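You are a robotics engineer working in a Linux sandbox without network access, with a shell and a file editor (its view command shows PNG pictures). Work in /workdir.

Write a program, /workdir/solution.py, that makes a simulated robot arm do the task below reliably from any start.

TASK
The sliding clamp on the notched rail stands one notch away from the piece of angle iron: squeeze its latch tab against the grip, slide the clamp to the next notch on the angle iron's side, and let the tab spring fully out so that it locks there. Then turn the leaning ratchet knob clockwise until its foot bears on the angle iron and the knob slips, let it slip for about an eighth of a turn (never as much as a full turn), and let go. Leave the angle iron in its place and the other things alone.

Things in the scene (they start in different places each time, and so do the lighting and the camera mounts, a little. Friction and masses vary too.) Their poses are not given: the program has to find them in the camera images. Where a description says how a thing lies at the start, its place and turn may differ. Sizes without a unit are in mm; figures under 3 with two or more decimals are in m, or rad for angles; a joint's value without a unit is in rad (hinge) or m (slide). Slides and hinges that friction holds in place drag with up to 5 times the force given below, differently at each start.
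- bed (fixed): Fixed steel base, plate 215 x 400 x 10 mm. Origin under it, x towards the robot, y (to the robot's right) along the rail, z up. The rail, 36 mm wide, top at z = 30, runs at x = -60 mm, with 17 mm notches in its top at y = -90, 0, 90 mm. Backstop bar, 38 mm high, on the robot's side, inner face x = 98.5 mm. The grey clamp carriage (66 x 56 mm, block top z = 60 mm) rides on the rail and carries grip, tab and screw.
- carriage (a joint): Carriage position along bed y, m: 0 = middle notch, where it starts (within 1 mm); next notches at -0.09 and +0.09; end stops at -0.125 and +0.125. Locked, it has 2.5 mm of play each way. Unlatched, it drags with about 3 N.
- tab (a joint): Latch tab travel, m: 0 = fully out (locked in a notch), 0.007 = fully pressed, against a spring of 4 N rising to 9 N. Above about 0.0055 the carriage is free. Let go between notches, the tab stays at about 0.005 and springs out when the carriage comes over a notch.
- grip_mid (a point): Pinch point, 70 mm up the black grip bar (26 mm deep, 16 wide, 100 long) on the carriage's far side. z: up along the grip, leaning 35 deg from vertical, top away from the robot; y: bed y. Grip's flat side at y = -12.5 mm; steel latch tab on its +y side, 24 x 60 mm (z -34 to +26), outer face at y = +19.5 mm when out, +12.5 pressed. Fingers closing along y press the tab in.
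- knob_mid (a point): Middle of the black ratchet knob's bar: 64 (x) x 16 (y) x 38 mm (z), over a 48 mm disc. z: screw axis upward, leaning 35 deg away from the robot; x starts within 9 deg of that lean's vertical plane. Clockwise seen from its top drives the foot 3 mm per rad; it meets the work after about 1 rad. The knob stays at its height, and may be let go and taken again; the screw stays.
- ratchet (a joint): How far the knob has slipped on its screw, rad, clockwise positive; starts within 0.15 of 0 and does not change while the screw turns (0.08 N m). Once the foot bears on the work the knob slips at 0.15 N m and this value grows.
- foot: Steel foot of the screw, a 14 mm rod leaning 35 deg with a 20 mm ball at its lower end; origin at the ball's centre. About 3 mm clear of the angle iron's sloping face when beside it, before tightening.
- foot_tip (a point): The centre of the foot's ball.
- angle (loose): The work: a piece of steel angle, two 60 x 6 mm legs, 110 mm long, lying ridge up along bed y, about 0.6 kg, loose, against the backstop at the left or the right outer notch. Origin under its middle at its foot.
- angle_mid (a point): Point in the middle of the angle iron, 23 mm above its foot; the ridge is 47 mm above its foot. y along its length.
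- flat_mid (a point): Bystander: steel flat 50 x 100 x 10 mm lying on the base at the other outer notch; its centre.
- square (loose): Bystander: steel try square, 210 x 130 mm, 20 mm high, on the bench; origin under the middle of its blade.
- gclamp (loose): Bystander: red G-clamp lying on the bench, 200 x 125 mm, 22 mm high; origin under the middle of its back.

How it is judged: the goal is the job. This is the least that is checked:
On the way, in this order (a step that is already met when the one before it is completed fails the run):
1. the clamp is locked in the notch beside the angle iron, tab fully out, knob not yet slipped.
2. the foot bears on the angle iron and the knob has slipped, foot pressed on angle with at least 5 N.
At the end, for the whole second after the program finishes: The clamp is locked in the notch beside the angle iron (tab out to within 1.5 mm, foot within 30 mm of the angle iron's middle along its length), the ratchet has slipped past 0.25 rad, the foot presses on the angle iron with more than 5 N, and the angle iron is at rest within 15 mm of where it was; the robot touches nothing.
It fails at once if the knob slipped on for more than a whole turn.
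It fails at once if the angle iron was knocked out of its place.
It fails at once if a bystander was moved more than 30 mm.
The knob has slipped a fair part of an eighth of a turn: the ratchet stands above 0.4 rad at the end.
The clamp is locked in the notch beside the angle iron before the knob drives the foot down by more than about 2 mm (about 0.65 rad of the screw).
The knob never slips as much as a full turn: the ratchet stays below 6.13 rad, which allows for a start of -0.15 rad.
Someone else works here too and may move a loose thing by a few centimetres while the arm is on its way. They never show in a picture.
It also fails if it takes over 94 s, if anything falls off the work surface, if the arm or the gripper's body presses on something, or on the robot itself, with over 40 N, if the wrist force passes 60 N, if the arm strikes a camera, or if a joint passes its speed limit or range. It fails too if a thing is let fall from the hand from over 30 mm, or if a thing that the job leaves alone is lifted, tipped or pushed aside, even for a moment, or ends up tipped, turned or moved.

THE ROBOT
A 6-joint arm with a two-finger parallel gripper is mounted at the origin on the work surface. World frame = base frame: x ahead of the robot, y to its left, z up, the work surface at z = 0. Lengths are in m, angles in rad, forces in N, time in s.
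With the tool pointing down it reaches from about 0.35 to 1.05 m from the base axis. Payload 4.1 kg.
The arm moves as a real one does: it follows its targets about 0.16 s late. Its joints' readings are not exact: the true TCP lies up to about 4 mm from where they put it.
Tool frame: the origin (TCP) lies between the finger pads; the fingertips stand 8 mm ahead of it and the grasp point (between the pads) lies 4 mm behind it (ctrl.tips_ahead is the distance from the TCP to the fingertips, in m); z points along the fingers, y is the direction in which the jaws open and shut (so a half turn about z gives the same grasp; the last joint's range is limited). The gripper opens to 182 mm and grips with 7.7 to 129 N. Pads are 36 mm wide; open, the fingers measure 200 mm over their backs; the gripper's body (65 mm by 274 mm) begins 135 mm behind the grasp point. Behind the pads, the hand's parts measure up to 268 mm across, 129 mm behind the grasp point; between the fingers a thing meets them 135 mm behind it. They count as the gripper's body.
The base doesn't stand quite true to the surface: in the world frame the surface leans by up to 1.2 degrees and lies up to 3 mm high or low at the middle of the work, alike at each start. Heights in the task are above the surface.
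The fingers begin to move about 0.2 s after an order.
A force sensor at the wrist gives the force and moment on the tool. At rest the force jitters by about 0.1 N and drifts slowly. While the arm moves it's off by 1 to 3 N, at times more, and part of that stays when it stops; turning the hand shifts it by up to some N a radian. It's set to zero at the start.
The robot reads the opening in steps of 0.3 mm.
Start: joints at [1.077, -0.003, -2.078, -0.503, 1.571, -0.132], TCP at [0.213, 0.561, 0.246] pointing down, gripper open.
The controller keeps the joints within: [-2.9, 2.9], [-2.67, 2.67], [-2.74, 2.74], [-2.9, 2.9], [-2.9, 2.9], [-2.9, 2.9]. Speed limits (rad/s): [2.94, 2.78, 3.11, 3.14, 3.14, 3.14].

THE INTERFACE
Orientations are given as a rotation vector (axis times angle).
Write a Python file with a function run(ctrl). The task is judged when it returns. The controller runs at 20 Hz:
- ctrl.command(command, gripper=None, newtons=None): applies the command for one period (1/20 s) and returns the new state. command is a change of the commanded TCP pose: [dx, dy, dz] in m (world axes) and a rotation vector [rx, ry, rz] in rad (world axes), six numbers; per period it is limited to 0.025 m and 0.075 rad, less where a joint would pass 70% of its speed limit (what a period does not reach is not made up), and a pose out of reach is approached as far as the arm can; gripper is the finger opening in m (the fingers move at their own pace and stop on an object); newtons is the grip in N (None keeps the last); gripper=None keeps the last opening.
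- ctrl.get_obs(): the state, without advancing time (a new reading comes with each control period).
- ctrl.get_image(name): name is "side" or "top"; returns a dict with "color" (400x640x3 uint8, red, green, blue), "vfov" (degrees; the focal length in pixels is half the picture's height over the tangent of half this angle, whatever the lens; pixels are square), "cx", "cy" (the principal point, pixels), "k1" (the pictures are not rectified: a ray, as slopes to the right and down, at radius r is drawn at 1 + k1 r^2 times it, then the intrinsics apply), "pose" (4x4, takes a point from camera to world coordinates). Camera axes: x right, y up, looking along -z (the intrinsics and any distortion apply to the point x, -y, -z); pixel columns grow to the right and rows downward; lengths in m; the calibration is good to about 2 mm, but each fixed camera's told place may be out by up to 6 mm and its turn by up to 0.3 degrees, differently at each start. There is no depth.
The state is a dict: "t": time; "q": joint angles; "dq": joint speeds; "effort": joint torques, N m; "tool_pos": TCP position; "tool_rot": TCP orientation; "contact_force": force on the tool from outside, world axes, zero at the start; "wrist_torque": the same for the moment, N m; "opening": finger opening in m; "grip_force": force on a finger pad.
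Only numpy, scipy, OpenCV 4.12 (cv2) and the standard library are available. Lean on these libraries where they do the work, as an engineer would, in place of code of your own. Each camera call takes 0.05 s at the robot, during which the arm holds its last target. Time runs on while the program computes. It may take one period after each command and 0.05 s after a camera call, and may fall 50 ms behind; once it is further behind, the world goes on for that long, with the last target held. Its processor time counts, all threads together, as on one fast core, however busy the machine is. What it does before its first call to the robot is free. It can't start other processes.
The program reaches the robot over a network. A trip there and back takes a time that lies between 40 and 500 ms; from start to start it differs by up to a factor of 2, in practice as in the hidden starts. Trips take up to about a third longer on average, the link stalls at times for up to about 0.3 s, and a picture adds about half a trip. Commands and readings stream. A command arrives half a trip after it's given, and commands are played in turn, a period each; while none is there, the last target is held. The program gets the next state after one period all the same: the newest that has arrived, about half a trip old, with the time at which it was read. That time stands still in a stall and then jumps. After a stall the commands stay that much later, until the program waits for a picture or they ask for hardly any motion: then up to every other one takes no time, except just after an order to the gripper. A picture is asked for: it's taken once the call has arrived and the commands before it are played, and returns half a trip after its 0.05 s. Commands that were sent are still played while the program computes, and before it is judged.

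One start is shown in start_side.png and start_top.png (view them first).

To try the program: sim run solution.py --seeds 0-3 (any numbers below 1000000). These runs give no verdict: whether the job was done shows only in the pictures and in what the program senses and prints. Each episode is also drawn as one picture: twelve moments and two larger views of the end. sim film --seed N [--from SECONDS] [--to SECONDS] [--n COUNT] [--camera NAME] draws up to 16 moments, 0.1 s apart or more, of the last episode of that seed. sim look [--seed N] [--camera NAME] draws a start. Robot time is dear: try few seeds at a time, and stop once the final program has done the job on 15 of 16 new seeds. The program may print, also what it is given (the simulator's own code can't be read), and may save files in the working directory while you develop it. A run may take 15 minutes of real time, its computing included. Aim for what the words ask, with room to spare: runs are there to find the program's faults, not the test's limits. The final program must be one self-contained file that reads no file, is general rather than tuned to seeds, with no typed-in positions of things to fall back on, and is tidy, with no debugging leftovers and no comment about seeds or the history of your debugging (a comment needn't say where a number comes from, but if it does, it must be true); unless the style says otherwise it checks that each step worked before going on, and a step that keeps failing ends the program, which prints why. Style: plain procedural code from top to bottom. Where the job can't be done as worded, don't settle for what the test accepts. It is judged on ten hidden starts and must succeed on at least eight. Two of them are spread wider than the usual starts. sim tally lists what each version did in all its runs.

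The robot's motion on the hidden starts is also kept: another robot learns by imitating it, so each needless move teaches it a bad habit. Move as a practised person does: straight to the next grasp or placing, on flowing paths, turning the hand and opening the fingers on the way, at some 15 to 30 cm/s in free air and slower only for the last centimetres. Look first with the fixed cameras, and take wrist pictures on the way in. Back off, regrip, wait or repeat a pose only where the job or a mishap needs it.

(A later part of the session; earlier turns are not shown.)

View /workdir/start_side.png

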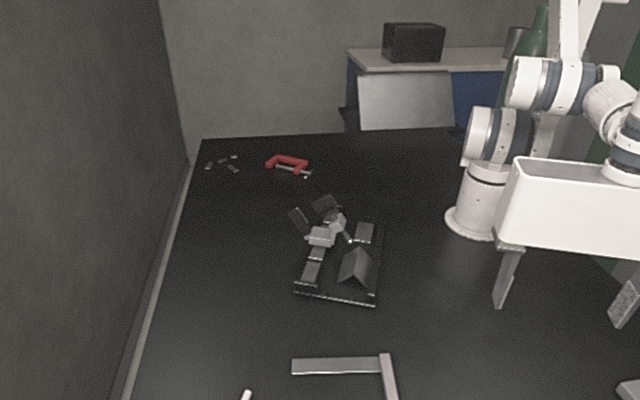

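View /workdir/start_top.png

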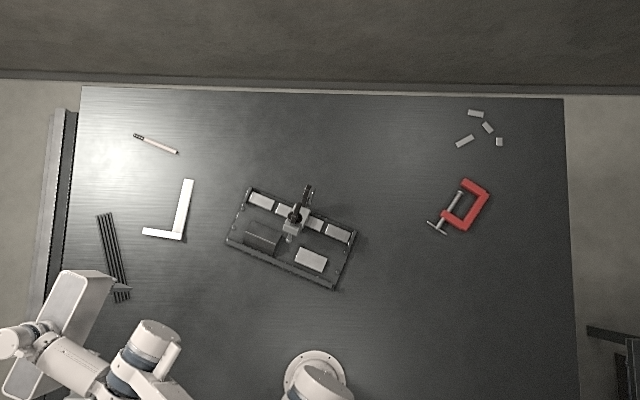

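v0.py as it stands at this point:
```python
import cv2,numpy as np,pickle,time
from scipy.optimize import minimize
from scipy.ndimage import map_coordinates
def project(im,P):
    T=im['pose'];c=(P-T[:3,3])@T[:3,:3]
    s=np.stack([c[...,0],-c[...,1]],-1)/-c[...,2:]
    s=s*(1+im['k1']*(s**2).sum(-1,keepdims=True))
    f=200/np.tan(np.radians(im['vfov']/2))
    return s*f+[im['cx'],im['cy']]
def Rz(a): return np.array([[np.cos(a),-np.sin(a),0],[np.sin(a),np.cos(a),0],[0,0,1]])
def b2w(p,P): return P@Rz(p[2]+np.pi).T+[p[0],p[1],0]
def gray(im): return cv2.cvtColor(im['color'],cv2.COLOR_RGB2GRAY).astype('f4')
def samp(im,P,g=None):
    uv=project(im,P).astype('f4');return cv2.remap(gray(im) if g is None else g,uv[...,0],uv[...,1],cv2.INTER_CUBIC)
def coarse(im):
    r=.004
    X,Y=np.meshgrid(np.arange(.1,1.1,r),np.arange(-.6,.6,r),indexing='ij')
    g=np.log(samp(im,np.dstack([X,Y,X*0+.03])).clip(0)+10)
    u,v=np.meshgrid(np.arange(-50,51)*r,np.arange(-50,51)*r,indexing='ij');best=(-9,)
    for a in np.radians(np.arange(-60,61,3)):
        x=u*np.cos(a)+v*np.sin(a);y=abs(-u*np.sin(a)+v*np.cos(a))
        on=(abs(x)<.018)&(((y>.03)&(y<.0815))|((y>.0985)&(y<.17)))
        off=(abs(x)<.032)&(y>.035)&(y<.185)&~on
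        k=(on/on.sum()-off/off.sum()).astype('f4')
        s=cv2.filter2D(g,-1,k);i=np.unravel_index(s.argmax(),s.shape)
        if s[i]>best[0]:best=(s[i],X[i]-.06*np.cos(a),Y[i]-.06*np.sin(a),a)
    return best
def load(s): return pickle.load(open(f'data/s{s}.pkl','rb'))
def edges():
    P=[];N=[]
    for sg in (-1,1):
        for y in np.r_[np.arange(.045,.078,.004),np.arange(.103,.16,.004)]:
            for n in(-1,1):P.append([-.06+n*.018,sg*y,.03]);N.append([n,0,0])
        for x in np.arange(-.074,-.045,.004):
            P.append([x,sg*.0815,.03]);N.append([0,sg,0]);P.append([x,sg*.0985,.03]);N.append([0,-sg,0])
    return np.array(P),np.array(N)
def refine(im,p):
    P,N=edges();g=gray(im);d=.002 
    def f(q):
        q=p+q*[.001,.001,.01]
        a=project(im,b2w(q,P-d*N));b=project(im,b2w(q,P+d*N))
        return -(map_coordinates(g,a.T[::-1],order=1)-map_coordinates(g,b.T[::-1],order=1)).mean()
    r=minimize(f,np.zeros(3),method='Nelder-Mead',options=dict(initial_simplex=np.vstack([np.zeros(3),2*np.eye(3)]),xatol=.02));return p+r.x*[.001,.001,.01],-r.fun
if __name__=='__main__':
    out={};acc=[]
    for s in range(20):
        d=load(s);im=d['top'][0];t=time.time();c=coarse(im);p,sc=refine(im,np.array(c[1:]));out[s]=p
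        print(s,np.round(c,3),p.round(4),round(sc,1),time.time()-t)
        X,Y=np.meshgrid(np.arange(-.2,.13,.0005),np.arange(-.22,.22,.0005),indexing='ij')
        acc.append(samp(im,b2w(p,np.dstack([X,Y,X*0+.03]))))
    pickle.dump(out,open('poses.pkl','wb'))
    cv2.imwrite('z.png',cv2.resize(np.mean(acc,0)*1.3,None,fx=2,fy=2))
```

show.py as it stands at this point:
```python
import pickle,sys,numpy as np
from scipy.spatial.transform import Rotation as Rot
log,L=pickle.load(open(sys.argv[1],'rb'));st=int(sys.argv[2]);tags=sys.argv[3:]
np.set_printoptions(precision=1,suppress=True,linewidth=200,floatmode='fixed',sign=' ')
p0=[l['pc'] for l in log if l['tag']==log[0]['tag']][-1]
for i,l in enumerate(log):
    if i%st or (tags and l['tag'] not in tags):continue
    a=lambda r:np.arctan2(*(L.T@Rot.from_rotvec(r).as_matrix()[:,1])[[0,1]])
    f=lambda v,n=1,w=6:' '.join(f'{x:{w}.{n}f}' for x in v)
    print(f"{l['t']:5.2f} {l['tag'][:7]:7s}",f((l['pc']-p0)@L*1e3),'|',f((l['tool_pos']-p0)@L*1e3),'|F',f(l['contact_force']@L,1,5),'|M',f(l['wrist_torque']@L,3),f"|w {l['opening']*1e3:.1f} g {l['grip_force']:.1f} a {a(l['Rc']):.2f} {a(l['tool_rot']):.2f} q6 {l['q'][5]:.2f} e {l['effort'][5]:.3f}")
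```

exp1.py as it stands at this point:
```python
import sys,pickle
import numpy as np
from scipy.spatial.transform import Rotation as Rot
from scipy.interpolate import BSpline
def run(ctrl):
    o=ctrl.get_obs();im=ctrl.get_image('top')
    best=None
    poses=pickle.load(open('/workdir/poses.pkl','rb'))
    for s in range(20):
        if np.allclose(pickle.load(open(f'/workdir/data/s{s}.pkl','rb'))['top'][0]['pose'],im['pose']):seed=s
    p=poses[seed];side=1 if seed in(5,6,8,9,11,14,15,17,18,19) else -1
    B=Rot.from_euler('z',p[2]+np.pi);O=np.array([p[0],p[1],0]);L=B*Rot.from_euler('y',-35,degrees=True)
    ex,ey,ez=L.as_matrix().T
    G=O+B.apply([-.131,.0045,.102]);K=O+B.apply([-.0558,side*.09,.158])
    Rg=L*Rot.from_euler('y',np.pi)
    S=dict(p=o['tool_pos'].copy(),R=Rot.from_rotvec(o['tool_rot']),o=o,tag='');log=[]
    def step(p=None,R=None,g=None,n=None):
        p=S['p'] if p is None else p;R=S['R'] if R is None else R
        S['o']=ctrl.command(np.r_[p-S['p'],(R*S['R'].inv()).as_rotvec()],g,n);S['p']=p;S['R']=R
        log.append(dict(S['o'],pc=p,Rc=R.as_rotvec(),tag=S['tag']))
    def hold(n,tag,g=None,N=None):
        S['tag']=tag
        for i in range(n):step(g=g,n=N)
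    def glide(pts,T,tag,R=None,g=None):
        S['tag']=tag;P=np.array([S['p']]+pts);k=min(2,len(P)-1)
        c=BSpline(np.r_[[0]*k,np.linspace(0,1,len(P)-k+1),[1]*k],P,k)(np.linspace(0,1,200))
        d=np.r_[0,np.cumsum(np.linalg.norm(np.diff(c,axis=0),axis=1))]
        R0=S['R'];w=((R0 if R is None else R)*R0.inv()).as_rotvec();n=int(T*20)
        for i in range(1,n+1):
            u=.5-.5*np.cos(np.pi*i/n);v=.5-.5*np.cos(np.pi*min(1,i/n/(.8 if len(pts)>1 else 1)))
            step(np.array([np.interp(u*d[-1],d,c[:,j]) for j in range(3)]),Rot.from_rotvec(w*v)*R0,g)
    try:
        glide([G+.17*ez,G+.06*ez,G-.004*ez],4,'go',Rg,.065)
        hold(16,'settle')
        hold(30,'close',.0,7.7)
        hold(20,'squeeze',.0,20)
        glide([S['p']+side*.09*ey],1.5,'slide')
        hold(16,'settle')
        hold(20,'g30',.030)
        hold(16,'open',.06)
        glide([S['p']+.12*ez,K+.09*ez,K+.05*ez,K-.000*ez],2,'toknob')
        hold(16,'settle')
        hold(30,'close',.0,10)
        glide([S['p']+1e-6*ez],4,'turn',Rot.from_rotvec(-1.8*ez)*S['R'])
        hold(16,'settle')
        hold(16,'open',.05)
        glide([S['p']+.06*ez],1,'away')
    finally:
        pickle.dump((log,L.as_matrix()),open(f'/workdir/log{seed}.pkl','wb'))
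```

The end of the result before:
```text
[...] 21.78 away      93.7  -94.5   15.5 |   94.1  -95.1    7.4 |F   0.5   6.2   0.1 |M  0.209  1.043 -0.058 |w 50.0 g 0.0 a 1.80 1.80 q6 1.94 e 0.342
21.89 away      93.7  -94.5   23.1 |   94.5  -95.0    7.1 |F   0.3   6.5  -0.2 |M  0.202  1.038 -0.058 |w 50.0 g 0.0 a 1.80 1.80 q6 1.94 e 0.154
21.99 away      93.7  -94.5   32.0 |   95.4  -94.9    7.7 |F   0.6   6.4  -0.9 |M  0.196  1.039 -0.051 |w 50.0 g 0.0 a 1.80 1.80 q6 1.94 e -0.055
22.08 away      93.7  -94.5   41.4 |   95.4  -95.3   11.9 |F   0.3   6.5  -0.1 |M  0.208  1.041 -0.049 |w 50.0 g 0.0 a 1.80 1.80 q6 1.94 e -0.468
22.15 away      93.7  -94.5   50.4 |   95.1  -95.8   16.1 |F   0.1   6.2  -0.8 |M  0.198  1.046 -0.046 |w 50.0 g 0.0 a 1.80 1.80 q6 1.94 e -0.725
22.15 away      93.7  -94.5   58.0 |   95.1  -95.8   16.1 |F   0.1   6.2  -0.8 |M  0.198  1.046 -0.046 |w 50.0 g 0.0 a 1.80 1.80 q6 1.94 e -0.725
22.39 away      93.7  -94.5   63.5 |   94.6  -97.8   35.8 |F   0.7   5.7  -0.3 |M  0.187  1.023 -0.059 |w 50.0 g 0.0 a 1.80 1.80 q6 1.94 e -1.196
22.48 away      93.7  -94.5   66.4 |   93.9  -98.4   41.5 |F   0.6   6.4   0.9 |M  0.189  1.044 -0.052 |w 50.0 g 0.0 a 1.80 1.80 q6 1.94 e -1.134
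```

```bash
cd /workdir; python3 show.py log0.pkl 1 g30 open | head -40; python3 - <<'E'
import pickle,numpy as np
from scipy.spatial.transform import Rotation as Rot
log,L=pickle.load(open('log0.pkl','rb'))
np.set_printoptions(precision=3,suppress=True,linewidth=200)
for l in log[90:250:6]: print(round(l['t'],2),l['tag'],l['q'],l['effort'],(Rot.from_rotvec(l['tool_rot'])*Rot.from_rotvec(l['Rc']).inv()).as_rotvec()@L*1e3)
E
```

View /workdir/pics/film_21_0.png

```text
 9.90 g30        0.0  -90.0   -0.0 |    1.3  -84.8    1.2 |F  -0.2  11.7   2.7 |M  2.120  0.088  0.404 |w 24.9 g 20.1 a 0.00 -0.00 q6 0.12 e 1.712
 9.93 g30        0.0  -90.0   -0.0 |    1.3  -84.8    1.2 |F  -0.2  11.7   2.6 |M  2.129  0.075  0.395 |w 24.9 g 20.1 a 0.00 -0.00 q6 0.12 e 1.695
10.00 g30        0.0  -90.0   -0.0 |    1.3  -84.8    1.2 |F  -0.3  11.7   2.7 |M  2.133  0.081  0.403 |w 24.9 g 20.1 a 0.00 -0.00 q6 0.12 e 1.639
10.03 g30        0.0  -90.0   -0.0 |    1.3  -84.8    1.2 |F  -0.3  11.7   2.6 |M  2.132  0.074  0.415 |w 24.9 g 20.1 a 0.00 -0.00 q6 0.12 e 1.656
10.07 g30        0.0  -90.0   -0.0 |    1.3  -84.8    1.2 |F  -0.1  11.8   2.7 |M  2.132  0.081  0.400 |w 24.9 g 20.1 a 0.00 -0.00 q6 0.12 e 1.662
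10.15 g30        0.0  -90.0   -0.0 |    1.3  -84.8    1.2 |F  -0.3  11.7   2.7 |M  2.126  0.084  0.401 |w 24.9 g 20.1 a 0.00 -0.00 q6 0.12 e 1.686
10.20 g30        0.0  -90.0   -0.0 |    1.3  -84.8    1.2 |F  -0.2  11.8   2.7 |M  2.127  0.077  0.408 |w 24.9 g 20.1 a 0.00 -0.00 q6 0.12 e 1.643
10.24 g30        0.0  -90.0   -0.0 |    1.3  -84.8    1.2 |F  -0.2  11.7   2.8 |M  2.135  0.078  0.415 |w 24.9 g 20.1 a 0.00 -0.00 q6 0.12 e 1.652
10.28 g30        0.0  -90.0   -0.0 |    1.2  -84.8    1.1 |F  -9.2  10.3  -2.1 |M  2.229  2.683  0.109 |w 25.7 g 4.6 a 0.00 -0.00 q6 0.12 e 1.515
10.35 g30        0.0  -90.0   -0.0 |    1.2  -84.8    1.0 |F  -7.5  11.2   1.9 |M  2.286  2.270  0.097 |w 29.1 g 4.1 a 0.00 0.00 q6 0.12 e 1.293
10.40 g30        0.0  -90.0   -0.0 |    1.2  -85.0    1.0 |F  -7.0   7.5   2.9 |M  1.464  2.223  0.080 |w 29.6 g 2.6 a 0.00 0.00 q6 0.12 e 1.253
10.44 g30        0.0  -90.0   -0.0 |    1.2  -85.1    1.0 |F  -7.5   8.0   3.2 |M  1.625  2.331  0.095 |w 29.9 g 2.9 a 0.00 0.00 q6 0.12 e 1.304
10.49 g30        0.0  -90.0   -0.0 |    1.2  -85.1    1.0 |F  -6.8   7.6   2.5 |M  1.420  2.122  0.058 |w 30.1 g 2.5 a 0.00 0.00 q6 0.12 e 1.250
10.55 g30        0.0  -90.0   -0.0 |    1.2  -85.1    1.0 |F  -6.8   7.1   2.5 |M  1.350  2.118  0.058 |w 30.1 g 2.4 a 0.00 0.00 q6 0.12 e 1.277
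10.59 g30        0.0  -90.0   -0.0 |    1.2  -85.1    1.0 |F  -6.8   7.1   2.6 |M  1.327  2.124  0.067 |w 30.1 g 2.3 a 0.00 0.00 q6 0.12 e 1.254
10.63 g30        0.0  -90.0   -0.0 |    1.2  -85.1    1.0 |F  -6.8   7.2   2.6 |M  1.326  2.125  0.068 |w 30.1 g 2.3 a 0.00 0.00 q6 0.12 e 1.245
10.68 g30        0.0  -90.0   -0.0 |    1.2  -85.1    1.0 |F  -6.8   7.1   2.5 |M  1.330  2.112  0.072 |w 30.1 g 2.3 a 0.00 0.00 q6 0.12 e 1.192
10.74 g30        0.0  -90.0   -0.0 |    1.2  -85.1    1.0 |F  -6.8   7.2   2.5 |M  1.323  2.112  0.078 |w 30.1 g 2.3 a 0.00 0.00 q6 0.12 e 1.248
10.79 g30        0.0  -90.0   -0.0 |    1.2  -85.1    1.0 |F  -6.8   7.2   2.4 |M  1.322  2.111  0.068 |w 30.1 g 2.3 a 0.00 0.00 q6 0.12 e 1.237
10.83 g30        0.0  -90.0   -0.0 |    1.2  -85.1    1.0 |F  -6.7   7.2   2.5 |M  1.308  2.111  0.059 |w 30.1 g 2.3 a 0.00 0.00 q6 0.12 e 1.307
10.90 open       0.0  -90.0   -0.0 |    1.2  -85.1    1.0 |F  -6.7   7.1   2.5 |M  1.316  2.111  0.060 |w 30.1 g 2.3 a 0.00 0.00 q6 0.12 e 1.257
10.94 open       0.0  -90.0   -0.0 |    1.2  -85.1    1.0 |F  -6.8   7.2   2.5 |M  1.335  2.116  0.071 |w 30.1 g 2.3 a 0.00 0.00 q6 0.12 e 1.196
10.99 open       0.0  -90.0   -0.0 |    1.2  -85.1    1.0 |F  -6.7   7.1   2.4 |M  1.318  2.112  0.064 |w 30.1 g 2.3 a 0.00 0.00 q6 0.12 e 1.223
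11.04 open       0.0  -90.0   -0.0 |    1.2  -85.1    1.0 |F  -6.7   7.1   2.4 |M  1.323  2.115  0.060 |w 30.1 g 2.3 a 0.00 0.00 q6 0.12 e 1.252
11.10 open       0.0  -90.0   -0.0 |    1.2  -85.1    1.0 |F  -6.8   7.2   2.5 |M  1.319  2.116  0.062 |w 30.1 g 2.3 a 0.00 0.00 q6 0.12 e 1.249
11.13 open       0.0  -90.0   -0.0 |    1.2  -85.1    1.0 |F  -6.9   7.2   2.4 |M  1.325  2.117  0.056 |w 30.1 g 2.3 a 0.00 0.00 q6 0.12 e 1.308
11.18 open       0.0  -90.0   -0.0 |    1.2  -85.1    1.0 |F  -6.8   7.2   2.4 |M  1.325  2.111  0.064 |w 30.1 g 2.3 a 0.00 0.00 q6 0.12 e 1.225
11.22 open       0.0  -90.0   -0.0 |    1.2  -85.1    1.0 |F  -6.8   7.1   2.5 |M  1.318  2.117  0.066 |w 30.1 g 2.3 a 0.00 0.00 q6 0.12 e 1.277
11.28 open       0.0  -90.0   -0.0 |    1.2  -85.2    1.0 |F  -5.0   5.8   1.1 |M  0.795  1.704  0.015 |w 30.4 g 1.1 a 0.00 0.00 q6 0.12 e 1.245
11.34 open       0.0  -90.0   -0.0 |    1.5  -87.1    1.0 |F  -2.5   2.7  -0.7 |M  0.071  1.089 -0.027 |w 40.1 g 0.0 a 0.00 0.00 q6 0.12 e 1.245
11.39 open       0.0  -90.0   -0.0 |    1.5  -87.7    1.0 |F  -2.7   2.8  -0.4 |M  0.097  1.110 -0.027 |w 51.1 g 0.0 a 0.00 0.00 q6 0.12 e 1.200
11.43 open       0.0  -90.0   -0.0 |    1.4  -88.0    1.1 |F  -3.1   2.6  -0.5 |M  0.078  1.124 -0.025 |w 56.3 g 0.0 a 0.00 0.00 q6 0.12 e 1.224
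11.49 open       0.0  -90.0   -0.0 |    1.0  -88.5    1.2 |F  -3.3   3.3  -0.5 |M  0.154  1.155 -0.040 |w 59.0 g 0.0 a 0.00 0.00 q6 0.12 e 1.143
11.53 open       0.0  -90.0   -0.0 |    0.8  -89.2    1.1 |F  -2.9   2.7  -0.1 |M  0.072  1.146 -0.034 |w 59.5 g 0.0 a 0.00 0.00 q6 0.12 e 1.117
11.59 open       0.0  -90.0   -0.0 |    0.6  -90.0    0.8 |F  -2.8   2.3  -0.1 |M  0.060  1.156 -0.049 |w 60.0 g 0.0 a 0.00 -0.00 q6 0.12 e 1.128
11.64 open       0.0  -90.0   -0.0 |    0.5  -90.4    0.6 |F  -2.6   2.6   0.1 |M  0.066  1.140 -0.033 |w 60.0 g 0.0 a 0.00 -0.00 q6 0.12 e 1.076
20.77 open      93.7  -94.5    6.7 |   94.0  -93.7    7.4 |F  24.2  21.7   5.9 |M  4.395 -5.752  0.365 |w 23.1 g 10.1 a 1.80 1.80 q6 1.94 e 1.631
20.85 open      93.7  -94.5    6.7 |   94.0  -93.7    7.4 |F  24.2  21.7   6.0 |M  4.402 -5.756  0.345 |w 23.1 g 10.1 a 1.80 1.80 q6 1.94 e 1.685
20.88 open      93.7  -94.5    6.7 |   94.0  -93.7    7.4 |F  24.2  21.7   6.0 |M  4.405 -5.737  0.381 |w 23.1 g 10.1 a 1.80 1.80 q6 1.94 e 1.674
20.91 open      93.7  -94.5    6.7 |   94.0  -93.7    7.4 |F  24.2  21.6   5.9 |M  4.408 -5.746  0.365 |w 23.1 g 10.1 a 1.80 1.80 q6 1.94 e 1.668
4.79 settle [-0.161  0.641 -1.396  0.143  1.596  0.035] [ 31.747 -84.435   7.893  -9.55   -2.085   1.16 ] [-3.325  1.584 -4.007]
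5.09 close [-0.157  0.64  -1.397  0.142  1.595  0.035] [ 28.426 -84.603   8.086  -9.656  -2.134   1.15 ] [-0.666  1.418 -0.831]
5.4 close [-0.156  0.64  -1.397  0.142  1.595  0.035] [ 29.187 -84.568   8.124  -9.596  -2.248   1.23 ] [-0.051  1.422  0.052]
5.68 close [-0.156  0.64  -1.397  0.142  1.593  0.035] [ 26.625 -84.41    8.037  -9.583  -1.432   1.201] [1.801 1.538 0.196]
5.99 close [-0.156  0.64  -1.397  0.142  1.593  0.035] [ 28.533 -84.466   7.953  -9.584  -1.453   1.214] [2.098 1.533 0.236]
6.3 close [-0.156  0.64  -1.397  0.142  1.593  0.035] [ 28.551 -84.53    7.812  -9.597  -1.417   1.248] [2.095 1.54  0.233]
6.59 squeeze [-0.156  0.64  -1.397  0.142  1.593  0.035] [ 28.596 -84.481   7.841  -9.595  -1.35    1.25 ] [2.1   1.538 0.236]
6.9 squeeze [-0.155  0.64  -1.397  0.142  1.594  0.035] [ 27.26  -84.494   7.89   -9.309  -1.786   1.281] [1.508 1.675 0.483]
7.2 squeeze [-0.155  0.64  -1.397  0.142  1.594  0.035] [ 27.378 -84.522   7.888  -9.282  -1.759   1.23 ] [1.572 1.686 0.508]
7.49 squeeze [-0.155  0.64  -1.397  0.142  1.594  0.035] [ 27.275 -84.491   7.872  -9.333  -1.844   1.277] [1.571 1.685 0.508]
7.8 slide [-0.155  0.64  -1.397  0.142  1.594  0.035] [ 27.273 -84.466   7.897  -9.333  -1.744   1.264] [1.573 1.685 0.508]
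8.07 slide [-0.154  0.64  -1.397  0.142  1.591  0.038] [ 40.675 -73.478  16.171  -8.313   0.789   1.413] [ 5.413  2.099 -1.036]
8.39 slide [-0.134  0.641 -1.396  0.139  1.591  0.055] [ 43.772 -35.201  42.934  -1.117   5.599   1.524] [16.292  6.688 -2.037]
8.68 slide [-0.103  0.648 -1.383  0.141  1.61   0.08 ] [ 39.61  -32.683  46.988   2.191   4.982   1.694] [15.19   8.895 -0.693]
9.0 slide [-0.07   0.659 -1.364  0.147  1.629  0.106] [ 36.391 -32.492  45.646   1.072   4.735   1.727] [14.789  8.862  0.032]
9.3 settle [-0.053  0.666 -1.353  0.151  1.639  0.12 ] [ 32.835 -33.233  44.425   0.627   4.455   1.612] [14.411  8.964  0.686]
9.59 settle [-0.05   0.667 -1.351  0.151  1.64   0.122] [ 34.835 -32.064  45.21    0.719   4.494   1.646] [14.424  8.981  0.56 ]
9.9 g30 [-0.05   0.667 -1.351  0.151  1.64   0.122] [ 34.778 -32.135  45.249   0.688   4.533   1.712] [14.42   8.98   0.504]
10.2 g30 [-0.05   0.667 -1.351  0.151  1.64   0.122] [ 34.744 -32.104  45.22    0.654   4.505   1.643] [14.424  8.974  0.507]
10.49 g30 [-0.05   0.667 -1.351  0.151  1.641  0.123] [ 34.738 -34.258  45.239   0.69    4.211   1.25 ] [13.559  8.706 -0.668]
10.79 g30 [-0.05   0.667 -1.351  0.151  1.641  0.123] [ 34.775 -34.248  45.194   0.672   4.197   1.237] [13.54   8.708 -0.667]
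11.1 open [-0.05   0.667 -1.351  0.151  1.641  0.123] [ 34.728 -34.214  45.259   0.693   4.166   1.249] [13.537  8.706 -0.664]
11.39 open [-0.05   0.668 -1.35   0.153  1.649  0.123] [ 36.361 -28.798  47.973   1.479   2.251   1.2  ] [ 5.607  6.741 -0.689]
11.69 toknob [-0.048  0.674 -1.342  0.158  1.654  0.123] [ 28.683 -35.889  45.426   1.478   2.267   1.106] [2.338 2.523 0.612]
12.0 toknob [-0.048  0.675 -1.34   0.16   1.655  0.123] [ 28.022 -33.783  48.337   1.666   2.243   0.912] [1.268 1.443 0.59 ]
12.29 toknob [-0.048  0.68  -1.305  0.192  1.655  0.123] [ 10.895 -32.602  56.243   2.056   2.028   0.098] [1.374 0.189 0.484]
12.58 toknob [-0.048  0.693 -1.202  0.28   1.655  0.123] [ -7.758 -35.648  57.944   2.437   1.211  -1.118] [1.339 0.472 0.506]
```

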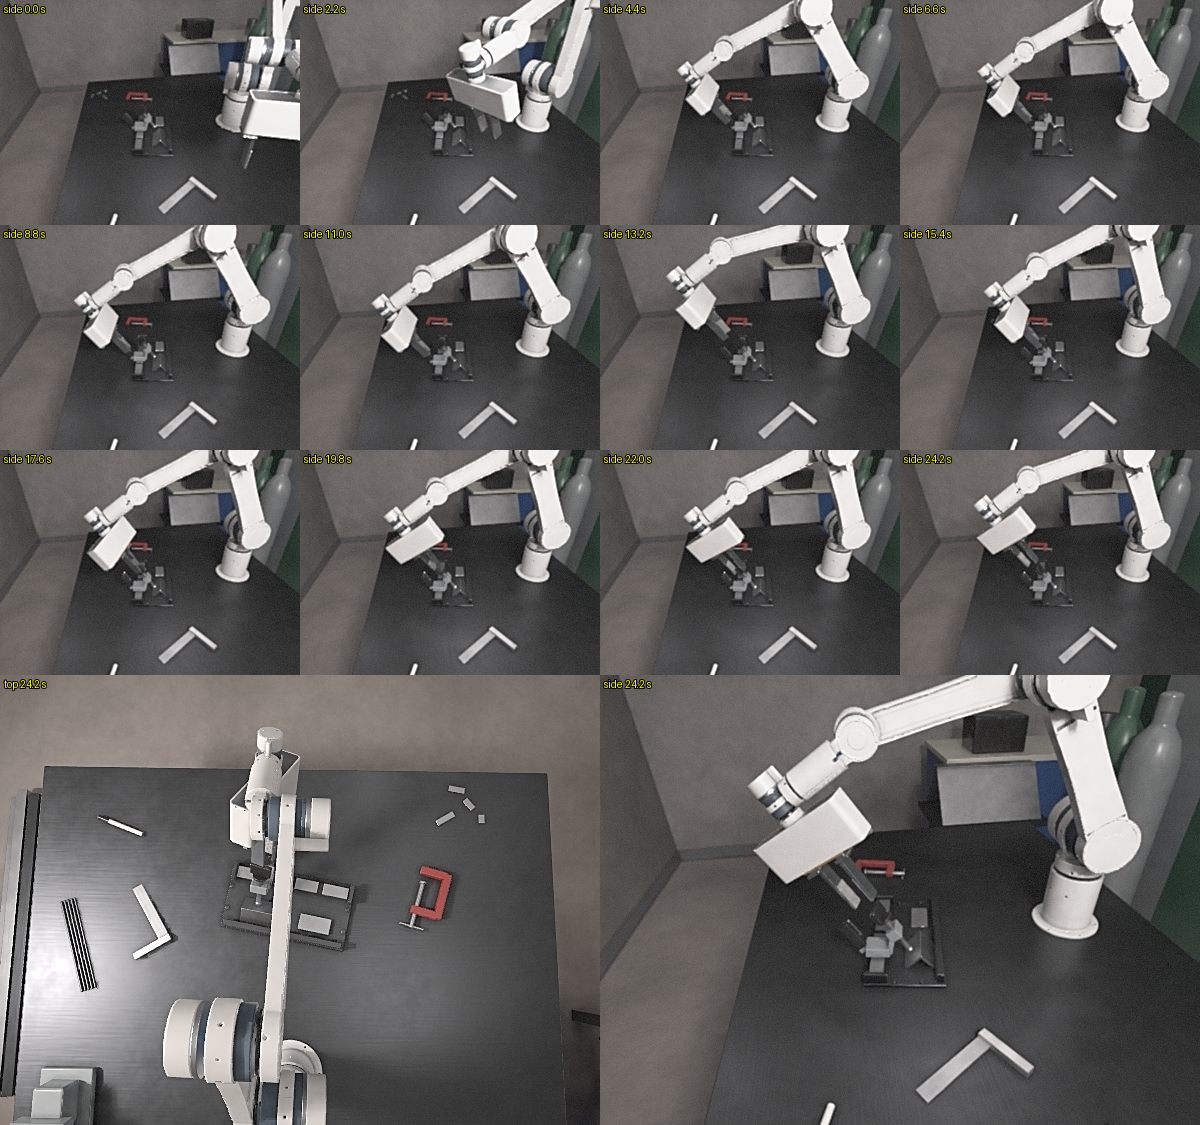

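```bash
cd /workdir; cat > solution.py <<'E'
"""Slide the rail clamp to the notch beside the angle iron, lock it, and tighten its ratchet knob.

The top camera places the bed to about a centimetre; the fingers feel out the rest.
"Lean axes" are the bed's axes tilted with the grip and screw: x across, y along the rail, z up the screw.
"""
from types import SimpleNamespace

import cv2
import numpy as np
from scipy.interpolate import BSpline
from scipy.ndimage import map_coordinates
from scipy.optimize import minimize
from scipy.spatial.transform import Rotation

DT = 0.05

# The fixture, in the bed's frame with the carriage in the middle notch.
RAIL_X, RAIL_TOP, RAIL_HALF_WIDTH, RAIL_END = -0.060, 0.030, 0.018, 0.180
NOTCH_PITCH, NOTCH_HALF_WIDTH = 0.090, 0.0085
FLAT_X, FLAT_TOP, FLAT_HALF_WIDTH = 0.056, 0.020, 0.025
LEAN = np.radians(35)
GRIP = np.array([-0.131, 0.008, 0.102])      # midway between the grip's flat side and the free tab
KNOB = np.array([-0.056, 0.0, 0.158])
BAR = 0.016                                  # thickness of the grip bar and of the knob's bar
TAB_OUT, TAB_PRESSED = 0.032, 0.025          # width over grip and tab

TAB_EASED = 0.0295      # an opening that the tab can fill only in a notch
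WRIST_GIVE = 0.00055    # m per N that the hand lags its target along the rail
SLIP = np.pi / 4
WRIST_LIMIT = 2.85


class StepFailed(Exception):
    """A step did not work and the job cannot go on."""


# ---------------------------------------------------------------- seeing

def project(image, points):
    """Pixel (column, row) of world points."""
    local = (points - image["pose"][:3, 3]) @ image["pose"][:3, :3]
    slopes = local[..., :2] * [1, -1] / -local[..., 2:]
    slopes *= 1 + image["k1"] * np.sum(slopes ** 2, axis=-1, keepdims=True)
    focal = image["color"].shape[0] / 2 / np.tan(np.radians(image["vfov"]) / 2)
    return slopes * focal + [image["cx"], image["cy"]]


def take_picture(ctrl, name):
    image = dict(ctrl.get_image(name))
    image["grey"] = cv2.cvtColor(image["color"], cv2.COLOR_RGB2GRAY).astype(np.float32)
    return image


def brightness(image, points):
    pixels = project(image, points)
    return map_coordinates(image["grey"], [pixels[..., 1], pixels[..., 0]], order=1, mode="nearest")


def bed_axes(bed):
    """A bed pose is (x, y, turn); at turn 0 its x axis points along world -x."""
    return Rotation.from_euler("z", bed[2] + np.pi)


def on_bed(bed, points):
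    return points @ bed_axes(bed).as_matrix().T + [bed[0], bed[1], 0]


def grid(xs, ys, z):
    return np.stack(np.meshgrid(xs, ys, [z], indexing="ij"), axis=-1)[:, :, 0]


def search_rail(image):
    """Rough bed pose: where a plan view best shows the rail's four bright lands."""
    cell = 0.005
    plan = grid(np.arange(0.2, 1.0, cell), np.arange(-0.55, 0.55, cell), RAIL_TOP)
    view = np.log(brightness(image, plan) + 10)
    u, v = np.mgrid[-40:41, -40:41] * cell
    best_score, best_bed = -np.inf, None
    for turn in np.radians(np.arange(-80, 81, 4)):
        across = abs(u * np.cos(turn) + v * np.sin(turn))
        along = abs(v * np.cos(turn) - u * np.sin(turn))
        around = (across < 0.032) & (along > 0.035) & (along < RAIL_END + 0.008)
        lands = around & (across < RAIL_HALF_WIDTH) & (along < RAIL_END) \
            & (abs(along - NOTCH_PITCH) > NOTCH_HALF_WIDTH)
        around &= ~lands
        score = cv2.filter2D(view, -1, (lands / lands.sum() - around / around.sum()).astype(np.float32))
        _, peak, _, (column, row) = cv2.minMaxLoc(score)
        if peak > best_score:
            origin = plan[row, column, :2] + RAIL_X * np.array([np.cos(turn), np.sin(turn)])
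            best_score, best_bed = peak, np.append(origin, turn)
    return best_bed, best_score


def fit_rail(image, bed):
    """Refine the bed pose on the edges of the rail's lands."""
    points, outward = [], []
    for end in (-1, 1):
        for edge in (-1, 1):
            for y in np.r_[0.045:0.078:0.003, 0.103:0.176:0.003]:
                points.append([RAIL_X + edge * RAIL_HALF_WIDTH, end * y, RAIL_TOP])
                outward.append([edge, 0, 0])
            for x in np.linspace(-0.014, 0.014, 10):
                points.append([RAIL_X + x, end * NOTCH_PITCH + edge * NOTCH_HALF_WIDTH, RAIL_TOP])
                outward.append([0, -edge, 0])
    pairs = np.array(points) + np.multiply.outer([-0.002, 0.002], outward)
    unit = np.array([0.001, 0.001, 0.01])

    def cost(change):
        inside, outside = brightness(image, on_bed(bed + change * unit, pairs))
        return np.mean(outside - inside)

    fit = minimize(cost, np.zeros(3), method="Nelder-Mead",
                   options={"initial_simplex": 2 * np.eye(4, 3), "xatol": 0.03, "fatol": 0.03})
    return bed + fit.x * unit


def flatness(image, bed, side):
    """How clearly both long edges of the bright flat show at the outer notch on this side."""
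    xs = FLAT_X + np.arange(-45, 46) * 0.001
    patch = grid(xs, side * NOTCH_PITCH + np.linspace(-0.025, 0.025, 15), FLAT_TOP)
    profile = np.log(np.median(brightness(image, on_bed(bed, patch)), axis=1) + 10)
    half = round(FLAT_HALF_WIDTH * 1000)
    return max(min(profile[mid - half + 5] - profile[mid - half - 5],
                   profile[mid + half - 5] - profile[mid + half + 5]) for mid in range(35, 56))


def look(ctrl):
    """The bed's pose, and the side (+1 or -1 along bed y) where the angle iron lies."""
    for _ in range(3):
        image = take_picture(ctrl, "top")
        bed, score = search_rail(image)
        bed = fit_rail(image, bed)
        lead = flatness(image, bed, -1) - flatness(image, bed, 1)
        if score > 0.3 and abs(lead) > 0.1:
            return bed, int(np.sign(lead))
    raise StepFailed("the top camera does not show the rail and which side the angle iron is on")


# ---------------------------------------------------------------- moving

def step(arm, position=None, rotation=None, opening=None, newtons=None):
    """Send one period's target; positions are in lean axes."""
    position = arm.position if position is None else np.array(position)
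    rotation = arm.rotation if rotation is None else rotation
    command = np.r_[arm.axes @ (position - arm.position), (rotation * arm.rotation.inv()).as_rotvec()]
    arm.position, arm.rotation = position, rotation
    read(arm, arm.ctrl.command(command, opening, newtons))


def read(arm, state):
    """Keep the newest state, in lean axes and with the wrist sensor's zero taken off."""
    arm.state = state
    arm.tcp = state["tool_pos"] @ arm.axes
    wrench = np.r_[state["contact_force"] @ arm.axes, state["wrist_torque"] @ arm.axes]
    arm.recent = arm.recent[-3:] + [wrench]
    arm.force, arm.moment = np.split(wrench - arm.zero, 2)
    arm.opening, arm.grip = state["opening"], state["grip_force"]


def zero_wrist(arm):
    arm.zero = np.mean(arm.recent, axis=0)


def wait_until(arm, done, seconds):
    for _ in range(round(seconds / DT)):
        if done():
            return True
        step(arm)
    return done()


def ease(share):
    return 0.5 - 0.5 * np.cos(np.pi * np.clip(share, 0, 1))


def glide(arm, waypoints, speed, rotation=None, opening=None):
    """One flowing move that rounds off the waypoints and slows down onto the last of them."""
    corners = np.array([arm.position, *waypoints])
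    degree = min(2, len(waypoints))
    knots = np.r_[[0] * degree, np.linspace(0, 1, len(corners) - degree + 1), [1] * degree]
    curve = BSpline(knots, corners, degree)(np.linspace(0, 1, 300))
    lengths = np.r_[0, np.cumsum(np.linalg.norm(np.diff(curve, axis=0), axis=1))]
    start = arm.rotation
    turn = np.zeros(3) if rotation is None else (rotation * start.inv()).as_rotvec()
    seconds = max(lengths[-1] / speed + 0.7, np.linalg.norm(turn) / 0.7)
    times = np.arange(DT, seconds, DT)
    pace = ease(times / 0.5) * ease((seconds - times) / 0.9)
    for time, share in zip(times, np.cumsum(pace) / pace.sum()):
        position = [np.interp(share * lengths[-1], lengths, column) for column in curve.T]
        step(arm, position, Rotation.from_rotvec(turn * ease(time / seconds / 0.8)) * start, opening)


def arrive(arm, what):
    if not wait_until(arm, lambda: np.linalg.norm(arm.tcp - arm.position) < 0.004
                      and abs(arm.state["dq"]).max() < 0.02, 3):
        raise StepFailed(f"the hand did not get to {what}")


def close_on(arm, width, newtons, until):
    """Close gently along y; returns where the middle of a thing of this width was at first touch."""
    zero_wrist(arm)
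    order = untouched = arm.opening
    middle = None
    for _ in range(80):
        order = max(order - 0.0025, 0)
        step(arm, opening=order, newtons=newtons)
        if middle is None and arm.grip < 0.5:
            untouched = arm.opening
        elif middle is None:
            middle = arm.tcp[1] + np.sign(arm.force[1]) * max((untouched + arm.opening) / 2 - width, 0) / 2
        if middle is not None and until():
            return middle
    return None


# ---------------------------------------------------------------- the clamp

def grasp_rotation(arm, bed, knob):
    """Fingers down the lean; of the two such grasps, the one that leaves the wrist room to turn the knob."""
    rotation = Rotation.from_matrix(arm.axes) * Rotation.from_euler("y", np.pi)
    x, y, _ = arm.axes @ knob
    if np.arctan2(y, x) - 0.12 - bed[2] > 0.5:
        rotation = rotation * Rotation.from_euler("z", np.pi)
    return rotation


def tab_pressed(arm):
    return abs(arm.opening - TAB_PRESSED) < 0.0012 and arm.grip > 10


def slide_to(arm, goal):
    """Slide the squeezed clamp until the hand is at y = goal, aiming past it by what the drag holds back."""
    start = arm.position.copy()
    count = round((abs(goal - start[1]) / 0.1 + 0.6) / DT)
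    drag = 0.0
    for i in range(1, count + 1):
        drag += 0.2 * (np.clip(arm.force[1], -16, 16) - drag)
        step(arm, start + [0, (goal - WRIST_GIVE * drag - start[1]) * ease(i / count), 0])
    wait_until(arm, lambda: abs(arm.tcp[1] - goal) < 0.002, 1.0)


def push_into_notch(arm, reach):
    """Ease the tab and push on the grip's flat side until the tab springs out against the other pad."""
    start = arm.position[1]
    felt = 0
    while arm.position[1] < start + reach:
        step(arm, arm.position + [0, 0.015 * DT, 0], opening=TAB_EASED)
        weaker_pad = arm.grip - abs(arm.force[1]) / 2
        felt = felt + 1 if abs(arm.opening - TAB_EASED) < 0.001 and weaker_pad > 2 else 0
        if felt == 3:
            return True
    return False


def move_clamp(arm, side):
    """Unlatch the clamp and lock it in the next notch; returns the carriage's y there."""
    middle = close_on(arm, TAB_OUT, 18, lambda: tab_pressed(arm))
    if middle is None:
        raise StepFailed("the latch tab could not be squeezed")
    notch = middle - (TAB_OUT - TAB_PRESSED) / 2 + side * NOTCH_PITCH
    for short in (0.003, 0.012):
        slide_to(arm, notch - short)
        if push_into_notch(arm, 0.022 + short):
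            return arm.tcp[1] - arm.opening / 2 + BAR / 2
        step(arm, opening=0.0)
        wait_until(arm, lambda: tab_pressed(arm), 2)
    raise StepFailed("the tab did not spring out at the notch")


# ---------------------------------------------------------------- the knob

def turn_knob(arm):
    start = arm.rotation
    normal, moment = np.eye(2) * 0.02, arm.position[:2] * 0.02
    turned = seen = 0.0
    arm.dbg = None
    for i in range(200):
        turned = min(turned + 0.5 * DT * ease(i / 6), 2.6)
        jaw = Rotation.from_rotvec(arm.state["tool_rot"]) * start.inv()
        angle = -jaw.as_rotvec() @ arm.axes[:, 2]
        across = np.array([np.sin(angle), np.cos(angle)])
        push = arm.force[:2] @ across
        gap = np.sign(push) * (arm.opening - BAR) / 2 if abs(push) > 1.5 * arm.grip else 0
        weight = max(angle - seen, 0) * 10
        seen = max(seen, angle)
        normal += weight * np.outer(across, across)
        moment += weight * across * (arm.tcp[:2] @ across + gap + 0.00006 * push)
        axis = np.linalg.solve(normal, moment)
        lever = axis - arm.tcp[:2]
        torque = arm.moment[2] - (lever[0] * arm.force[1] - lever[1] * arm.force[0])
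        arm.dbg = (angle, *axis, torque)
        shift = np.clip(axis - arm.position[:2], -0.0006, 0.0006)
        step(arm, arm.position + [*shift, 0], Rotation.from_rotvec(-turned * arm.axes[:, 2]) * start,
             opening=0.0, newtons=8 if turned < 1.2 else 18)
        if angle > 2.58:
            break


def do_job(ctrl):
    bed, side = look(ctrl)
    axes = (bed_axes(bed) * Rotation.from_euler("y", -LEAN)).as_matrix()
    arm = SimpleNamespace(ctrl=ctrl, axes=axes, zero=np.zeros(6), recent=[])
    read(arm, ctrl.get_obs())
    arm.position, arm.rotation = arm.tcp, Rotation.from_rotvec(arm.state["tool_rot"])
    up = np.array([0, 0, 1])
    grip = on_bed(bed, GRIP) @ axes
    knob = on_bed(bed, KNOB + [0, side * NOTCH_PITCH, 0]) @ axes

    glide(arm, [grip + 0.17 * up, grip - 0.004 * up], 0.27, grasp_rotation(arm, bed, knob), 0.066)
    arrive(arm, "the grip")
    knob[1] = move_clamp(arm, side)

    step(arm, opening=0.05)
    wait_until(arm, lambda: arm.opening > 0.04, 2)
    glide(arm, [arm.position + 0.075 * up, knob + 0.065 * up, knob + 0.003 * up], 0.2, opening=0.044)
    arrive(arm, "the knob")
    if close_on(arm, BAR, 8, lambda: arm.grip > 6 and arm.opening < 0.026) is None:
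        raise StepFailed("the knob is not between the fingers")
    turn_knob(arm)

    step(arm, opening=0.044)
    wait_until(arm, lambda: arm.opening > 0.03, 2)
    glide(arm, [arm.position + 0.07 * up], 0.15)
    arrive(arm, "its place clear of the knob")


def run(ctrl):
    try:
        do_job(ctrl)
    except StepFailed as reason:
        print("Stopped:", reason)
E
cat > mk.py <<'E'
# builds dev.py = solution.py + logging wrapper
s=open('/workdir/solution.py').read()
s+='''
import pickle as _pk, sys as _sys
_log=[];_imgs=[];_step=step;_run=run;_tp=take_picture;_A=[]
def step(arm,*a,**k):
    _step(arm,*a,**k);_A[:]=[arm.axes]
    f=_sys._getframe(1);tag=f.f_code.co_name
    if tag=='wait_until':tag='w_'+f.f_back.f_code.co_name
    loc={k:np.copy(v) for k,v in f.f_locals.items() if isinstance(v,(int,float,np.ndarray))}
    _log.append(dict(arm.state,pc=arm.position.copy(),Rc=arm.rotation.as_rotvec(),tag=tag,F=arm.force,M=arm.moment,tcp=arm.tcp,loc=loc))
def take_picture(c,n):
    im=_tp(c,n);_imgs.append((n,im));return im
def run(ctrl):
    try:_run(ctrl)
    finally:_pk.dump((_log,_A,_imgs),open('/workdir/new.pkl','wb'))
'''
open('/workdir/dev.py','w').write(s)
E
cat > go.sh <<'E'
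cd /workdir; python3 mk.py; mkdir -p logs
for s in "$@"; do sim run dev.py --seeds $s | grep -v '^1 run'; mv new.pkl logs/$s.pkl; done
E
cat > show.py <<'E'
import pickle,sys,numpy as np
log,A,_=pickle.load(open(f'logs/{sys.argv[1]}.pkl','rb'));t0,t1,st=float(sys.argv[2]),float(sys.argv[3]),int(sys.argv[4])
p0=[l['pc'] for l in log if l['tag']=='close_on'][0]
f=lambda v,n=1,w=6:' '.join(f'{x:{w}.{n}f}' for x in v)
for i,l in enumerate(log):
    if i%st or not t0<=l['t']<=t1:continue
    c=l['loc'];x=''
    if 'torque' in c:x=f"th {c['angle']:.2f} T {c['torque']:.3f} ax "+f((c['axis']-p0[:2])*1e3)
    print(f"{l['t']:5.2f} {l['tag'][:7]:7s}",f((l['pc']-p0)*1e3),'|',f((l['tcp']-p0)*1e3),'|F',f(l['F'],1,5),f"|Mz {l['M'][2]:.3f} w {l['opening']*1e3:.1f} g {l['grip_force']:.1f}",x)
E
cat > tv.py <<'E'
import solution as S,pickle,time,numpy as np
class C:
    def __init__(s,d):s.d=d
    def get_image(s,n):return s.d[n][0]
poses=pickle.load(open('poses.pkl','rb'))
for s in range(20):
    im=S.take_picture(C(pickle.load(open(f'data/s{s}.pkl','rb'))),'top');t=time.process_time()
    b,sc=S.search_rail(im);b=S.fit_rail(im,b);print(s,round(sc,2),((b-poses[s])*1e3).round(1),[round(float(S.flatness(im,b,k)),2) for k in(-1,1)],round(time.process_time()-t,2))
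E
python3 tv.py
```

```text
0 0.84 [-0.  -0.   0.3] [0.08, 1.05] 0.45
1 0.72 [0.  0.  0.3] [0.0, 0.85] 0.46
2 0.76 [ 0.  -0.  -0.2] [0.04, 1.23] 0.45
3 0.84 [-0.1 -0.   0.7] [0.07, 0.95] 0.45
4 0.77 [-0. -0.  1.] [0.08, 0.95] 0.46
5 0.88 [-0.1 -0.1  1.3] [1.09, 0.08] 0.45
6 0.65 [-0.  -0.   0.8] [1.07, 0.02] 0.45
7 0.79 [-0.1 -0.  -0.3] [0.05, 1.07] 0.45
8 1.02 [-0.  -0.   0.3] [1.26, 0.07] 0.46
9 1.02 [-0.1 -0.   1.9] [1.19, 0.05] 0.45
10 0.68 [ 0.  -0.   0.3] [0.06, 0.84] 0.45
11 0.87 [ 0.  -0.  -0.1] [1.08, 0.05] 0.45
12 0.99 [0.1 0.1 0.8] [0.08, 1.13] 0.45
13 0.7 [-0.  -0.   0.1] [0.04, 1.17] 0.44
14 0.84 [0. 0. 0.] [0.95, 0.12] 0.45
15 0.81 [0.  0.1 0.8] [0.92, 0.19] 0.45
16 0.93 [ 0.1 -0.  -0.1] [0.06, 1.11] 0.45
17 0.68 [-0.   0.   0.1] [0.92, 0.08] 0.45
18 0.79 [-0.  -0.1  0.8] [0.84, 0.08] 0.45
19 0.64 [-0.1 -0.   0.2] [0.69, 0.04] 0.45
```

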